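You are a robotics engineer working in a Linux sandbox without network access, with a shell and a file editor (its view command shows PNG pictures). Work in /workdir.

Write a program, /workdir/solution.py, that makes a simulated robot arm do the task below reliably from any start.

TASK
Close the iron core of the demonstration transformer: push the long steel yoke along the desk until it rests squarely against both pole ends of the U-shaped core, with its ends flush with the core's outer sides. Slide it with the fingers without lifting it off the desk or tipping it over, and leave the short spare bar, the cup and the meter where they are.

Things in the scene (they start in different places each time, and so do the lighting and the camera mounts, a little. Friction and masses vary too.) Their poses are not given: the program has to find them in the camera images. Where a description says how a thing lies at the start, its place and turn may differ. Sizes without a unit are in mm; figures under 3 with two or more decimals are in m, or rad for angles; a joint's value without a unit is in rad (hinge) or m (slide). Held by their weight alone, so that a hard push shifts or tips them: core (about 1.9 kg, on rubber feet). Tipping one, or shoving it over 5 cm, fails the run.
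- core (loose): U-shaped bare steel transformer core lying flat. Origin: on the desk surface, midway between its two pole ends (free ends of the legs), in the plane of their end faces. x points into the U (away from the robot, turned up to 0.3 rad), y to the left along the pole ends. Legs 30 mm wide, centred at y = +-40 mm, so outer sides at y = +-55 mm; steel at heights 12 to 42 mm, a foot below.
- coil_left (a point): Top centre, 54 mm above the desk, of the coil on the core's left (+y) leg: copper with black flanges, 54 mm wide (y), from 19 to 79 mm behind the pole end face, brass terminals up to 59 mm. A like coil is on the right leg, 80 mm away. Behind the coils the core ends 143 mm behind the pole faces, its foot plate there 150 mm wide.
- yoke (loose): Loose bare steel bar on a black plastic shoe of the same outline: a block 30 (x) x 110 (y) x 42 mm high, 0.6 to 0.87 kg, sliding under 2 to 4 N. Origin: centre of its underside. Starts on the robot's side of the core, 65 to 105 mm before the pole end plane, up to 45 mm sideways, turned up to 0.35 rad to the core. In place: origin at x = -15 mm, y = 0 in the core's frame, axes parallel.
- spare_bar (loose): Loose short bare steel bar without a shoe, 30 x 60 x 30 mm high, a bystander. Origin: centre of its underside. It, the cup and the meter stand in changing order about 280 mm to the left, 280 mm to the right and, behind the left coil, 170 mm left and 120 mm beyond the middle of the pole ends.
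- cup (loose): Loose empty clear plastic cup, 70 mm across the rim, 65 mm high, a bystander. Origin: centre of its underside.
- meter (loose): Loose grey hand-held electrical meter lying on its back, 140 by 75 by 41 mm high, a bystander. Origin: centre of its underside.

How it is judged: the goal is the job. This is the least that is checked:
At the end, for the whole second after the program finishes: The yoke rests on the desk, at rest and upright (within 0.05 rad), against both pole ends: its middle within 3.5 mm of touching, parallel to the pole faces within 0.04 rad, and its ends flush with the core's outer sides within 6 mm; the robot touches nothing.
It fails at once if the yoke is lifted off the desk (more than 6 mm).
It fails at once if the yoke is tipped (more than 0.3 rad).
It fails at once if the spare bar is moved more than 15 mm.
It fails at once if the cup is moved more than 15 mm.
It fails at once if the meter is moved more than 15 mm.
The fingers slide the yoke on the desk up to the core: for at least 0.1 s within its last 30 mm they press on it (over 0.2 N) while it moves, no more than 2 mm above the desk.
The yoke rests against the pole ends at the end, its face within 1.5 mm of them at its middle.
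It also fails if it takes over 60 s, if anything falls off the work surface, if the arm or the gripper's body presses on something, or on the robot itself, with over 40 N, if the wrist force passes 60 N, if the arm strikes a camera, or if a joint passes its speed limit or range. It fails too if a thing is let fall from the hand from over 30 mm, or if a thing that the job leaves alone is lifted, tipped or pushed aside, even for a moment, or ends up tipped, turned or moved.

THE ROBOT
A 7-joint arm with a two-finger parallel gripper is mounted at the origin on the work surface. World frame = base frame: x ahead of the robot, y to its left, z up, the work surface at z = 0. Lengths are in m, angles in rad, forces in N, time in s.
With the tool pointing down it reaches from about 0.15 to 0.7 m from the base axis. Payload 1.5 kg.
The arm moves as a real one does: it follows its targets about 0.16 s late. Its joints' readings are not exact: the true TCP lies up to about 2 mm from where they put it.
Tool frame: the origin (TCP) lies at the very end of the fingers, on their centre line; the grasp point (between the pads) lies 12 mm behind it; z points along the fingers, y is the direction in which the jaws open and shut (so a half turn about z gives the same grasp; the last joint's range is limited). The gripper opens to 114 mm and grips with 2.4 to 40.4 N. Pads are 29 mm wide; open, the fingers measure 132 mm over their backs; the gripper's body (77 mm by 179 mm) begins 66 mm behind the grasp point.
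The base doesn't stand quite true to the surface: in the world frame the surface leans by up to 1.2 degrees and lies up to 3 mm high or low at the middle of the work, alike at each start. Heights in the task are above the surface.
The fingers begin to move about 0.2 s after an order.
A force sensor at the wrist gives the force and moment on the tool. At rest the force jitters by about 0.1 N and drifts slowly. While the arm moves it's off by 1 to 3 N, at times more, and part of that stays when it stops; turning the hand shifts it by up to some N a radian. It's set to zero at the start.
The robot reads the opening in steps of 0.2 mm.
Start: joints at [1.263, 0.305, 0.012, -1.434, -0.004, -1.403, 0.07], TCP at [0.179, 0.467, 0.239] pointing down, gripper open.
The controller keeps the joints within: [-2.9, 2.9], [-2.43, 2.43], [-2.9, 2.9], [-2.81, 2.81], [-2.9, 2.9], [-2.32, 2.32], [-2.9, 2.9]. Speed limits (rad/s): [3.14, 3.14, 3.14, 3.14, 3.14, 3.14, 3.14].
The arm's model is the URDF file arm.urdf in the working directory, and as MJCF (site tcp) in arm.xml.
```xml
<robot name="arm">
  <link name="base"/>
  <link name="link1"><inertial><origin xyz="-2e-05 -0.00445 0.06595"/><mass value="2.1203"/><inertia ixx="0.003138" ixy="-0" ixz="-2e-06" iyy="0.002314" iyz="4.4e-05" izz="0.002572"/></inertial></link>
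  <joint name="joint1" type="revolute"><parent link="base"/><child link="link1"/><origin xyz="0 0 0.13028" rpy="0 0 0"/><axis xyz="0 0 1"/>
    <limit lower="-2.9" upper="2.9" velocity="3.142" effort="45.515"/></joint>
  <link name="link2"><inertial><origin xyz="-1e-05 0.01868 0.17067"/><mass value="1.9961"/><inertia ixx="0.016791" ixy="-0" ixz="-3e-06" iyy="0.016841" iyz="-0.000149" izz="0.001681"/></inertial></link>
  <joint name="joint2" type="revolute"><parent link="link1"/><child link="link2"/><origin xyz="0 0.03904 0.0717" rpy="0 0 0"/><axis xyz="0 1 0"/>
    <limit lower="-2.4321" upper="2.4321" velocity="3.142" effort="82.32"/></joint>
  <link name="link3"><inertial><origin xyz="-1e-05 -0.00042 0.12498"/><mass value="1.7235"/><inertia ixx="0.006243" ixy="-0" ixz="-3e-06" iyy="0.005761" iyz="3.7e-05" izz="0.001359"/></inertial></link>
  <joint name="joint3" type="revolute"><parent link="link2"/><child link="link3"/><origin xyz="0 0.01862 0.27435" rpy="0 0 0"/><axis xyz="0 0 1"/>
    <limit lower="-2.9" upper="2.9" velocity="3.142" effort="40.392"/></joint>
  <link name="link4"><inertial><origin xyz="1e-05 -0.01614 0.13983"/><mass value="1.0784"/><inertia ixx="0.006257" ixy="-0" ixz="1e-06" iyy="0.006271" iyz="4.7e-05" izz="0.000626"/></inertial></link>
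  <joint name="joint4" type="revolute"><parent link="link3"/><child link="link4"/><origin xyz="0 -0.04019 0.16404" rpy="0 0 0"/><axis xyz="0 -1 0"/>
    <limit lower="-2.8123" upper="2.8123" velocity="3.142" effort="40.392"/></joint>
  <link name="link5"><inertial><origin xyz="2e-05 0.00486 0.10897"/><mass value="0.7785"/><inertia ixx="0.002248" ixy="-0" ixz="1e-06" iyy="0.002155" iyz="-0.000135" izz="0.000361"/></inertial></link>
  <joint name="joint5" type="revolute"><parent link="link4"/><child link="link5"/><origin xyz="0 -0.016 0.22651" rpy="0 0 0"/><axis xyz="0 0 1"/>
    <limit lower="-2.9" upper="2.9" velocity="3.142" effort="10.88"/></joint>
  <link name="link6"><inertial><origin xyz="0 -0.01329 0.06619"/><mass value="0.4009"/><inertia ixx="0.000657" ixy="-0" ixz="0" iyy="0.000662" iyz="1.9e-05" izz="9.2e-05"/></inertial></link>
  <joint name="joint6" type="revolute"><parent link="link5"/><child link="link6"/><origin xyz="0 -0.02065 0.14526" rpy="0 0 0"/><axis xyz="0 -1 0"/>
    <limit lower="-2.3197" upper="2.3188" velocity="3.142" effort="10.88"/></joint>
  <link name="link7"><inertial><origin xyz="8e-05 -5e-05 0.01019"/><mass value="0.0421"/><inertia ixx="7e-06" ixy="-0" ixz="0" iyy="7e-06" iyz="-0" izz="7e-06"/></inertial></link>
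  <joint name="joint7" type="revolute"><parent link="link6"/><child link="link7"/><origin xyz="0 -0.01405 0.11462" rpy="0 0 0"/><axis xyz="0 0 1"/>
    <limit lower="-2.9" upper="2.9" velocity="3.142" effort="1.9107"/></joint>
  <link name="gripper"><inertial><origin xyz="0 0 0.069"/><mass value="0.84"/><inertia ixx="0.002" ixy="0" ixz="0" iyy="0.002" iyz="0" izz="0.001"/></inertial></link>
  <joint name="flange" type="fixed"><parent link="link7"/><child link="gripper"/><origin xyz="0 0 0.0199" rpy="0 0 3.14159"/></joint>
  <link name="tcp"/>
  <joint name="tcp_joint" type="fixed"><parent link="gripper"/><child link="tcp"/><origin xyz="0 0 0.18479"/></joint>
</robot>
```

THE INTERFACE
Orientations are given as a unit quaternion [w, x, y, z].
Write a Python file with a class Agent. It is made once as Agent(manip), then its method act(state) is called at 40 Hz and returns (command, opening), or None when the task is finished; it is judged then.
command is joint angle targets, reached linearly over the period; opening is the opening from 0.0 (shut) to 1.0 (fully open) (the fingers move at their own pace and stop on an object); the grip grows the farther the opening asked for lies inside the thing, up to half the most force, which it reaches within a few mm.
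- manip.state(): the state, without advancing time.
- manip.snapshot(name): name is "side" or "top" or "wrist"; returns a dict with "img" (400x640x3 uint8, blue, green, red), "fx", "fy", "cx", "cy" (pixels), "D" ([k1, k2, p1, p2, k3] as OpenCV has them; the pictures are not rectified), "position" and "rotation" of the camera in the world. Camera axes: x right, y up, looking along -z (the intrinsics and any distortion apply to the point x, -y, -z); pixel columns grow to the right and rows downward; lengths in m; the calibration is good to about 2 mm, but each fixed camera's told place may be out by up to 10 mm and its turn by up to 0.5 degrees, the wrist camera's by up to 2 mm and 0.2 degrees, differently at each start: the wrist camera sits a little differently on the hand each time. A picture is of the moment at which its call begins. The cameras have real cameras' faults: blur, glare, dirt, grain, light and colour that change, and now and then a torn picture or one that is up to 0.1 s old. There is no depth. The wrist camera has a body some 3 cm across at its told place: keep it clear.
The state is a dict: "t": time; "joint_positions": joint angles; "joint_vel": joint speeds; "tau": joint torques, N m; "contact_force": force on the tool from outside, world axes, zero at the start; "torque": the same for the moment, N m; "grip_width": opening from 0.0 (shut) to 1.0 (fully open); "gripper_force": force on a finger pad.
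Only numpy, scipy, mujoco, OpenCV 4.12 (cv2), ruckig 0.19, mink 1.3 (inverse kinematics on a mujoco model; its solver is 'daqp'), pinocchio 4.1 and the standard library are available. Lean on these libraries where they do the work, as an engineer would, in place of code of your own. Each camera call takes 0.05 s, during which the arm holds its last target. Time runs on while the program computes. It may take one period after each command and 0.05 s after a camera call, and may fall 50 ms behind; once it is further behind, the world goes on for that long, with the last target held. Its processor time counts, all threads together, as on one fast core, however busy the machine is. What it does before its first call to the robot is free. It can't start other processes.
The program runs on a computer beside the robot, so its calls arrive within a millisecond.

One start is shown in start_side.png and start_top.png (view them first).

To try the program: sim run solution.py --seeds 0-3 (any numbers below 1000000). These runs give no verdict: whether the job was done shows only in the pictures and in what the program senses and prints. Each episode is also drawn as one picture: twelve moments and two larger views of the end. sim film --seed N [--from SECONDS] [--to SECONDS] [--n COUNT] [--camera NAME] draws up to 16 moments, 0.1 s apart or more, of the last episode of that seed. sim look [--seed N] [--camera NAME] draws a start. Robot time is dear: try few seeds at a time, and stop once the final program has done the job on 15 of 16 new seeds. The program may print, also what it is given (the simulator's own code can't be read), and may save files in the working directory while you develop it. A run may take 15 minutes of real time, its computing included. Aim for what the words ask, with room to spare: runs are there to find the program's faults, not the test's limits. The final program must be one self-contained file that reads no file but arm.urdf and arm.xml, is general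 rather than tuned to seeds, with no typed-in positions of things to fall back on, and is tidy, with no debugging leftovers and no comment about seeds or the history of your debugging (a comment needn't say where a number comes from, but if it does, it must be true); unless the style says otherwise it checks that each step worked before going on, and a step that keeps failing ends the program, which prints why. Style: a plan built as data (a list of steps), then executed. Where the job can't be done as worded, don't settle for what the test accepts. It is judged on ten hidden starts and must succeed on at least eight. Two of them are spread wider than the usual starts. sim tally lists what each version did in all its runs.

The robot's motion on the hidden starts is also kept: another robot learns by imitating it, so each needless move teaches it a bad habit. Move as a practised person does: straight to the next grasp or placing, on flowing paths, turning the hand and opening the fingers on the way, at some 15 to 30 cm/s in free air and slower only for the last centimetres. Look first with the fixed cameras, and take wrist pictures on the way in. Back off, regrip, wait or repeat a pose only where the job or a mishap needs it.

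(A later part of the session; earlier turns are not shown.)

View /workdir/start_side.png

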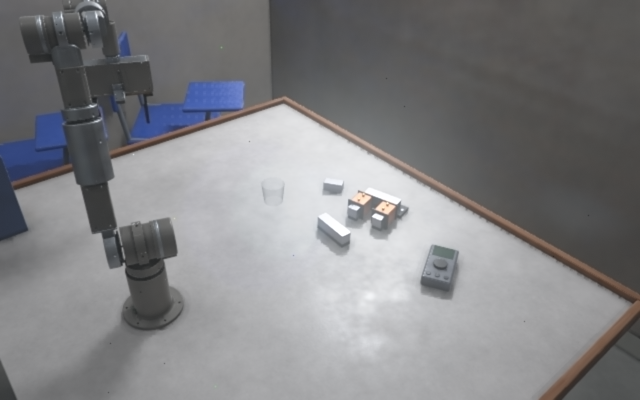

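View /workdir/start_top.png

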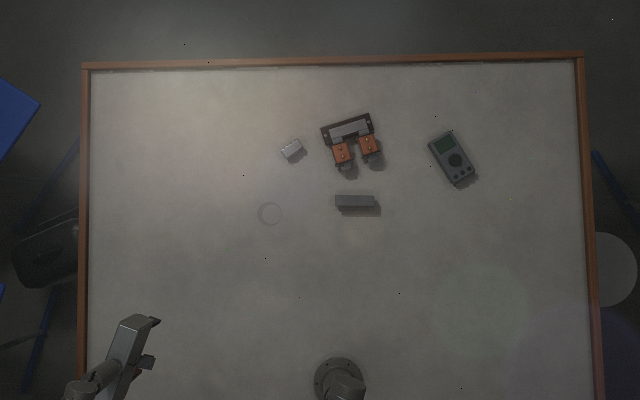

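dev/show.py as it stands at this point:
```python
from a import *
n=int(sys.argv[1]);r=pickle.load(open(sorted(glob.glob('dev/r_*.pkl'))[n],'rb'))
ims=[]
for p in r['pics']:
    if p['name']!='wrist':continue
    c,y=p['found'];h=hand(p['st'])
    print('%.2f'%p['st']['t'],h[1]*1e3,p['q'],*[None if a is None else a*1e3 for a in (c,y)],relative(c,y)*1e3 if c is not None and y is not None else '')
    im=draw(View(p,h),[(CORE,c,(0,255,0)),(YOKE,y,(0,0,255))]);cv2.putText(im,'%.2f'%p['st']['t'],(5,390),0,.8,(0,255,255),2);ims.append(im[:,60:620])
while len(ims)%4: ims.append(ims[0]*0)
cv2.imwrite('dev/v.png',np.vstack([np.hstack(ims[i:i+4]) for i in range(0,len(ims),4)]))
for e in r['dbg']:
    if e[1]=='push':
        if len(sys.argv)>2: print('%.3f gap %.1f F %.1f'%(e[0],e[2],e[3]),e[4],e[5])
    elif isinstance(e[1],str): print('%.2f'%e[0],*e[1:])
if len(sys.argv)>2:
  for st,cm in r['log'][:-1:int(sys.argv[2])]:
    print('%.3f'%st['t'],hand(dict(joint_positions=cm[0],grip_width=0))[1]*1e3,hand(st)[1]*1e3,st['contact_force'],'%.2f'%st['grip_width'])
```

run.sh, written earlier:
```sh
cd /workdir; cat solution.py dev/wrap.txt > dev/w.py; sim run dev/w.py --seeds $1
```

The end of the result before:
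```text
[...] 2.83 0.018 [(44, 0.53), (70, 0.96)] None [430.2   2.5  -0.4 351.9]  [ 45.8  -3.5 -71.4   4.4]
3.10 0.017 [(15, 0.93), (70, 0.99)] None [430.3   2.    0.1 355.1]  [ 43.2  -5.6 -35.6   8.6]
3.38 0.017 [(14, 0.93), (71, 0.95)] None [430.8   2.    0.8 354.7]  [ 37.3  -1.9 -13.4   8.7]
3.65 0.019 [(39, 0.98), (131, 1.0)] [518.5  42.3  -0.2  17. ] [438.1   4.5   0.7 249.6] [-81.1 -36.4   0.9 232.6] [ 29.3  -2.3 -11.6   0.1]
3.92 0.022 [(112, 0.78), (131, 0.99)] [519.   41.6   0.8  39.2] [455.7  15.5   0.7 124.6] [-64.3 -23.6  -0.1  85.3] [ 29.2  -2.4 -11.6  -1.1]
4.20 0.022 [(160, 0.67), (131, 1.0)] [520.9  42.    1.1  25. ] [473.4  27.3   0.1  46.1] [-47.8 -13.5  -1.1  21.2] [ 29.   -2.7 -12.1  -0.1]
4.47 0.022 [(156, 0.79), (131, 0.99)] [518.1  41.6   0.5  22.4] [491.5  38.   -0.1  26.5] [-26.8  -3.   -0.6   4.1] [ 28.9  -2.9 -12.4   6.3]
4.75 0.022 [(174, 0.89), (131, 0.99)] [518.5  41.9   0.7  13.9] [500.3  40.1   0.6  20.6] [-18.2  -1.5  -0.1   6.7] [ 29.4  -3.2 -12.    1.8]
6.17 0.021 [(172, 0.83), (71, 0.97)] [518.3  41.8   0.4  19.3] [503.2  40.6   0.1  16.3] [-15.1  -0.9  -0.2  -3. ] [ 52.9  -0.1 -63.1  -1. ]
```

```bash
cd /workdir; cat solution.py dev/wrap.txt > dev/f.py; cat >> dev/f.py <<'E'
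_nn=needs_nudge;_c=[0]
def needs_nudge(y,t):
    _c[0]+=1
    return _c[0]>1 and _nn(y,t)
E
sim run dev/f.py --seeds 9; python dev/show.py -1; cp dev/v.png dev/vf.png; for s in 16 21; do sh dev/run.sh $s; python dev/show.py -1; done
```

View /workdir/dev/vf.png

```text
seed 9: ran (16.3 s, 0.07 s of it while the program computed)
  peaks (forces smoothed over 0.04 s; joint_speed as a share of its limit): {'wrist_N': 8.27, 'joint_speed': 0.27}
  printed:
    could not confirm the joint: gap 0.2 mm, 9.6 mm sideways, turned -0.006 rad
    could not confirm the joint: gap 0.2 mm, 3.9 mm sideways, turned -0.005 rad
    core closed: gap 0.2 mm, 2.6 mm sideways, turned -0.003 rad
seed 9 drawn, picture: /workdir/pics/film_33_9.png
1 run
2.40 [385.6  -7.3 153.3] [(295, 0.71), (85, 0.9)] [540.3 -75.2  -0.7 177.3] [457.9 -50.9  -0.2 460.2] [-76.8  38.4   0.5 282.9]
2.65 [402.  -43.1 129.4] [(229, 0.75), (71, 0.9)] [540.3 -75.5  -0.7 176.5] [457.2 -49.7   0.1 463.6] [-77.2  40.    0.9 287.1]
2.90 [416.3 -66.7 102.7] [(207, 0.77), (70, 0.92)] [539.7 -74.8   0.1 173.1] [456.8 -49.4   0.  463.2] [-77.2  39.3  -0.1 290.1]
3.15 [421.  -67.8  68.5] [(175, 0.81), (70, 1.0)] [539.2 -73.5   0.9 167.5] [456.6 -49.4   0.5 464.3] [-77.4  37.5  -0.5 296.8]
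3.40 [420.9 -68.2  35. ] [(130, 0.81), (70, 1.0)] [539.2 -73.6   1.5 167.4] [456.7 -49.2   0.6 460.5] [-77.3  37.8  -0.9 293.1]
3.65 [424.  -65.   14.7] [(88, 0.85), (71, 0.95)] [539.6 -73.7   1.1 171.5] [456.8 -49.6   0.2 463.4] [-77.4  37.9  -0.9 292. ]
3.90 [437.8 -61.3  11.8] [(121, 0.69), (130, 0.96)] [540.6 -74.    0.1 154.5] [464.5 -49.3   0.2 383.2] [-71.3  36.1   0.1 228.7]
4.15 [457.8 -62.1  11.6] [(162, 0.82), (130, 0.75)] [538.8 -73.1   1.4 157.1] [485.2 -54.   -1.8 264.1] [-49.9  27.3  -3.2 106.9]
4.40 [477.1 -67.6  11.8] [(153, 0.83), (130, 0.92)] [539.  -73.1   1.6 152.6] [504.9 -59.9  -1.1 194.9] [-31.7  18.2  -2.7  42.3]
4.65 [489.8 -73.6  12.6] [(166, 0.84), (130, 0.96)] [537.9 -73.8   2.2 167.2] [518.  -65.9  -0.1 172.8] [-18.4  11.1  -2.2   5.6]
6.00 [468.6 -78.7  58.5] [(152, 0.8), (71, 0.97)] [538.  -74.1   1.8 169.3] [521.4 -67.1   0.5 163.5] [-15.2   9.7  -1.3  -5.8]
6.08 [468.4 -78.8  59.2] [(152, 0.8), (72, 1.0)] [538.  -74.1   1.9 169.4] [521.5 -67.2   0.2 163.5] [-15.1   9.6  -1.7  -5.9]
6.15 [468.4 -78.8  59.5] [(151, 0.81), (72, 1.0)] [537.9 -74.    2.  169.6] [521.4 -67.2   0.3 163.1] [-15.1   9.5  -1.7  -6.6]
6.28 [468.6 -78.5  59.7] [(151, 0.81), (71, 0.99)] [538.  -74.1   1.9 169.6] [521.4 -67.    0.7 162.7] [-15.2   9.7  -1.2  -6.9]
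6.53 [471.9 -72.5  61.2] [(161, 0.8), (70, 0.95)] [539.3 -74.1   0.4 172.5] [521.3 -67.3   0.7 194.5] [-16.6   9.7   0.4  22. ]
6.78 [486.2 -42.5  65.1] [(308, 0.66), (131, 0.83)] [540.7 -74.5  -2.5 169.1] [520.8 -65.9   0.3 229.9] [-18.2  11.9   2.7  60.7]
7.03 [501.3  -8.3  66.8] [(457, 0.62), (122, 0.74)] None [516.7 -71.9   0.  279. ] 
7.28 [509.2   9.9  54.5] [(372, 0.78), (132, 0.73)] [538.4 -75.2  -0.2 171.3] [521.4 -67.4   0.7 144.9] [-15.4  10.6   0.9 -26.4]
8.22 [483.6 -12.9  11.4] [(192, 0.66), (130, 0.76)] [540.3 -74.    0.5 173.7] [520.4 -72.5   0.2 239. ] [-19.4   4.9  -0.3  65.3]
8.47 [469.7 -28.5  12.5] [(163, 0.63), (84, 0.81)] [538.3 -73.9   0.6 170.5] [522.1 -72.8  -1.6 175. ] [-15.8   3.8  -2.2   4.5]
8.72 [472.  -54.8  14.4] [(147, 0.73), (70, 0.79)] [538.4 -73.8   0.3 170.8] [522.6 -75.9  -0.5 178.3] [-16.    0.6  -0.8   7.5]
8.97 [477.8 -76.9  13.8] [(145, 0.75), (70, 0.72)] [538.8 -74.3  -0.6 172.6] [522.4 -75.1  -0.8 178. ] [-16.3   2.   -0.2   5.4]
9.22 [485.1 -81.3  13.2] [(151, 0.82), (70, 0.94)] [537.9 -74.2   1.6 173.2] [522.1 -72.6   1.5 172.1] [-15.3   4.3  -0.2  -1. ]
10.53 [469.4 -84.1  58.5] [(159, 0.8), (71, 0.97)] [538.  -73.9   1.8 169.5] [522.3 -72.7   0.3 166.3] [-15.3   3.8  -1.5  -3.3]
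10.60 [469.3 -84.2  59.2] [(154, 0.81), (72, 0.96)] [538.  -73.9   2.  169.3] [522.3 -72.7   0.3 164.3] [-15.2   3.9  -1.6  -5. ]
10.68 [469.4 -84.3  59.5] [(154, 0.83), (72, 0.96)] [537.9 -74.    2.  168.8] [522.3 -72.7   0.4 164.7] [-15.2   3.9  -1.6  -4.1]
10.80 [469.5 -84.4  59.7] [(155, 0.83), (72, 0.97)] [538.  -74.    1.9 169.8] [522.4 -72.7   0.6 166.3] [-15.2   3.9  -1.3  -3.5]
11.05 [472.4 -79.8  61.2] [(162, 0.76), (71, 0.91)] [538.7 -74.    0.9 169.5] [522.2 -72.7   1.1 157.7] [-16.    4.    0.2 -11.7]
11.30 [486.7 -49.8  65.2] [(300, 0.7), (131, 0.9)] [540.2 -74.2  -1.  170.9] [522.7 -74.9   0.  226.2] [-17.3   2.3   1.1  55.3]
11.55 [501.8 -16.   67. ] [(435, 0.7), (139, 0.77)] [538.6 -74.8  -0.4 169. ] [521.6 -72.5   0.3 186.1] [-16.3   5.2   0.7  17.1]
11.80 [511.8   4.2  55. ] [(385, 0.78), (127, 0.84)] [538.3 -74.9   0.4 168.1] [521.4 -73.6   0.5 186.1] [-16.5   4.1   0.   17.9]
12.68 [484.8 -10.5  11.3] [(194, 0.73), (129, 0.77)] [540.3 -74.2  -0.  167.9] [519.7 -74.2   0.  200.8] [-20.3   3.5   0.1  32.9]
12.93 [471.  -25.7  12.6] [(153, 0.7), (84, 0.91)] [538.1 -73.9   0.9 169. ] [522.6 -74.5  -0.1 160.4] [-15.4   2.   -0.9  -8.6]
13.18 [471.9 -52.9  14.2] [(148, 0.75), (70, 0.75)] [538.2 -73.4   0.6 169.8] [522.9 -77.5  -0.8 176.9] [-15.8  -1.4  -1.4   7.1]
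13.43 [476.9 -75.9  14.1] [(141, 0.78), (70, 0.72)] [538.6 -74.3  -0.5 170.9] [522.9 -76.2  -0.5 167. ] [-15.8   0.7  -0.   -3.9]
13.68 [484.9 -81.8  13.3] [(148, 0.78), (71, 0.95)] [537.7 -74.    2.  171.2] [521.8 -74.1   1.1 169.9] [-15.7   2.6  -0.9  -1.4]
14.95 [469.7 -85.2  58.5] [(159, 0.81), (72, 0.97)] [538.  -73.9   1.7 169.4] [522.6 -73.9   0.6 166.2] [-15.2   2.6  -1.1  -3.2]
0.00 travel [-74.3  38.5  -0.  307.6]
3.20 push_home [-77.3  39.2   0.  290.5]
5.05 travel [-17.    6.7  -2.1   5.6]
5.53 check_joint [-17.    6.7  -2.1   5.6]
6.22 travel [-15.2   9.6  -1.6  -5.9]
7.25 nudge [-17.1   9.8  -0.1  60.3]
7.60 travel [-16.4   0.    0.5  58.6]
8.80 check_nudge [-15.9   3.8  -1.    7.5]
8.82 push_home [-15.9   3.8  -1.    7.5]
9.57 travel [-16.8   1.4  -0.5  -1.4]
10.05 check_joint [-16.8   1.4  -0.5  -1.4]
10.75 travel [-15.2   3.9  -1.6  -4.6]
11.78 nudge [-15.9   4.2   0.7  16.6]
12.05 travel [-16.5  -0.    0.7  17.1]
13.25 check_nudge [-15.5   2.   -0.7   7.9]
13.28 push_home [-15.5   2.   -0.7   7.9]
14.00 travel [-16.7  -0.3  -0.7  -0.5]
14.47 check_joint [-16.7  -0.3  -0.7  -0.5]
seed 16: ran (10.27 s, 0.05 s of it while the program computed)
  peaks (forces smoothed over 0.04 s; joint_speed as a share of its limit): {'wrist_N': 9.83, 'joint_speed': 0.25}
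  printed:
    core closed: gap 0.4 mm, -1.4 mm sideways, turned 0.004 rad
seed 16 drawn, picture: /workdir/pics/film_34_16.png
1 run
2.88 [ 478.9 -131.   166.5] [(197, 0.72), (122, 0.82)] [597.2 -97.   -0.3 -86.3] [ 514.  -140.9   -0.1  166.9] [-79.1 -50.9   0.2 253.2]
3.12 [ 501.7 -174.3  147.1] [(209, 0.68), (123, 0.63)] [ 597.7 -101.7   -0.2  -90.2] None 
3.38 [ 517.2 -204.   120.1] [(238, 0.62), (145, 0.82)] [ 598.  -101.3   -0.2  -88.8] [ 513.6 -134.2    0.1  237.6] [-81.1 -40.2   0.3 326.4]
3.62 [ 528.2 -216.8   87.5] [(223, 0.75), (146, 0.82)] [ 597.9 -100.1    1.   -89.5] [ 512.9 -136.6   -0.   152.2] [-81.5 -44.   -1.  241.6]
3.88 [ 529.8 -215.3   51.6] [(176, 0.72), (149, 0.84)] [ 597.9 -100.4    1.2  -87.3] [ 512.7 -135.4    0.3  151.2] [-81.9 -42.3  -0.9 238.6]
5.30 [ 494.1 -166.7   13.1] [(46, 0.78), (137, 0.9)] [ 597.7 -100.5   -0.   -93. ] [508.2 -95.7   1.4 162.7] [-89.5  -3.6   1.4 255.7]
5.55 [ 474.2 -158.    13.2] [(10, 0.0), (70, 0.82)] None [507.4 -91.6  -1.1 150.3] 
5.80 [ 470.3 -132.3   13.1] [(11, 0.0), (70, 0.72)] None [508.5 -98.6  -0.7 149.1] 
6.05 [ 467.3 -108.    13. ] [(8, 0.0), (70, 0.75)] None [508.4 -98.6  -1.9 136. ] 
6.30 [470.9 -99.1  13.8] [(17, 0.88), (70, 0.96)] None [507.8 -96.3   1.5 137.4] 
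6.55 [ 484.2 -102.5   13.6] [(43, 0.79), (129, 0.75)] [ 599.7 -101.4   -0.   -95. ] [511.2 -97.2  -1.1 101.2] [-88.4  -4.3  -1.1 196.1]
6.80 [ 501.8 -100.4   13.6] [(115, 0.74), (129, 0.74)] [ 597.8 -100.4    0.8  -81.7] [528.7 -95.1  -2.2  25.3] [-69.3  -0.4  -3.  107. ]
7.05 [519.2 -99.1  13.6] [(160, 0.77), (129, 0.74)] [599.1 -99.9   1.7 -99. ] [546.4 -96.   -1.3 -41.1] [-52.8  -1.4  -2.9  57.9]
7.30 [537.7 -99.6  13.6] [(153, 0.76), (130, 0.75)] [ 599.  -100.     2.1  -90.6] [ 564.9 -100.3   -2.3  -80.8] [-34.   -3.3  -4.4   9.7]
7.55 [ 550.  -100.3   13.1] [(177, 0.81), (130, 0.76)] [597.8 -99.9   1.9 -89.7] [ 577.2 -101.5   -2.6  -91.7] [-20.3  -3.4  -4.5  -1.9]
8.93 [528.5 -96.7  57.6] [(157, 0.8), (72, 0.97)] [597.7 -99.8   1.7 -89. ] [582.2 -99.8   0.2 -84.7] [-15.4  -1.4  -1.5   4.3]
0.00 travel [-81.1 -44.   -0.  257.3]
3.83 nudge [-80.8 -42.7   0.1 256.4]
4.67 travel [-92.   -0.   -0.9 241. ]
5.88 check_nudge [-89.8  -3.3  -1.7 239.8]
5.90 push_home [-89.8  -3.3  -1.7 239.8]
7.97 travel [-17.7  -3.1  -5.3  -2.1]
8.47 check_joint [-17.7  -3.1  -5.3  -2.1]
seed 21: ran (9.73 s, 0.16 s of it while the program computed)
  peaks (forces smoothed over 0.04 s; joint_speed as a share of its limit): {'wrist_N': 9.72, 'joint_speed': 0.28}
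  printed:
    core closed: gap -0.0 mm, -0.2 mm sideways, turned -0.001 rad
seed 21 drawn, picture: /workdir/pics/film_35_21.png
1 run
2.31 [458.2 117.5 139.8] [(213, 0.73), (147, 0.81)] [ 511.8  -36.6    0.6 -262.5] [ 442.8   25.8    0.1 -492.7] [ -82.8   42.3   -0.5 -230.1]
2.56 [474.9  97.3 109.9] [(229, 0.71), (141, 0.88)] [ 512.8  -36.9   -0.4 -258.1] [ 444.6   25.3    0.3 -537.7] [ -81.9   42.7    0.7 -279.5]
2.81 [478.4  94.3  74.9] [(196, 0.6), (131, 0.89)] None [ 445.3   26.5    0.2 -519. ] 
3.06 [480.   94.4  43.7] [(157, 0.69), (133, 0.87)] [ 511.9  -36.7   -0.5 -246.5] [ 445.    26.6   -0.2 -517.4] [ -80.3   45.1    0.2 -271. ]
4.41 [436.8  59.7  13. ] [(57, 0.58), (130, 0.81)] None [ 420.1  -10.5    0.  -520.1] 
4.66 [415.1  59.7  13.2] [(9, 0.0), (84, 0.96)] None [ 423.7  -10.5    1.1 -513.3] 
4.91 [401.5  37.   13.2] [(9, 0.0), (70, 0.96)] None [ 423.7  -11.     0.2 -510.5] 
5.16 [389.2  16.9  13.2] [(9, 0.0), (70, 0.79)] None [ 422.4  -13.5   -0.2 -509.6] 
5.41 [389.    7.5  13.5] [(17, 0.71), (70, 0.98)] None [ 423.3  -12.1    0.9 -525.5] 
5.66 [401.8   1.2  13.5] [(43, 0.83), (131, 1.0)] [ 512.2  -37.     0.4 -242.4] [ 428.1  -13.3    0.5 -466.7] [ -87.3    2.8    0.1 -224.4]
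5.91 [417.6  -6.4  13.7] [(100, 0.64), (131, 1.0)] [ 513.6  -35.6    0.3 -252.3] [ 445.1  -18.7    0.9 -381.8] [ -70.6   -0.7    0.6 -129.5]
6.16 [433.9 -13.2  13.7] [(161, 0.67), (131, 1.0)] [ 511.8  -36.5   -0.9 -249. ] [ 462.2  -23.6    1.3 -307.9] [-51.2   0.2   2.2 -58.9]
6.41 [450.2 -19.2  13.8] [(153, 0.75), (131, 0.98)] [ 511.1  -36.1    1.5 -245.7] [ 478.8  -28.2    1.  -255.5] [-33.2  -0.2  -0.5  -9.8]
6.66 [462.7 -23.2  13.7] [(162, 0.8), (131, 0.99)] [ 512.2  -36.1    1.7 -242.7] [ 491.4  -31.6    1.1 -243.3] [-21.3  -0.7  -0.6  -0.6]
8.38 [446.  -20.1  58.7] [(163, 0.81), (71, 0.96)] [ 511.8  -36.1    2.  -240.6] [ 497.2  -32.7   -0.  -241.5] [-15.   -0.2  -2.   -0.9]
0.00 travel [ -79.2   42.5   -0.  -264.1]
2.93 nudge [ -81.5   43.     0.1 -258.7]
3.78 travel [ -92.6   -0.     0.6 -260.9]
4.98 check_nudge [ -92.     2.7    0.6 -255.1]
5.01 push_home [ -92.     2.7    0.6 -255.1]
7.43 travel [-14.8  -0.2  -1.2  -0.8]
7.91 check_joint [-14.8  -0.2  -1.2  -0.8]
```

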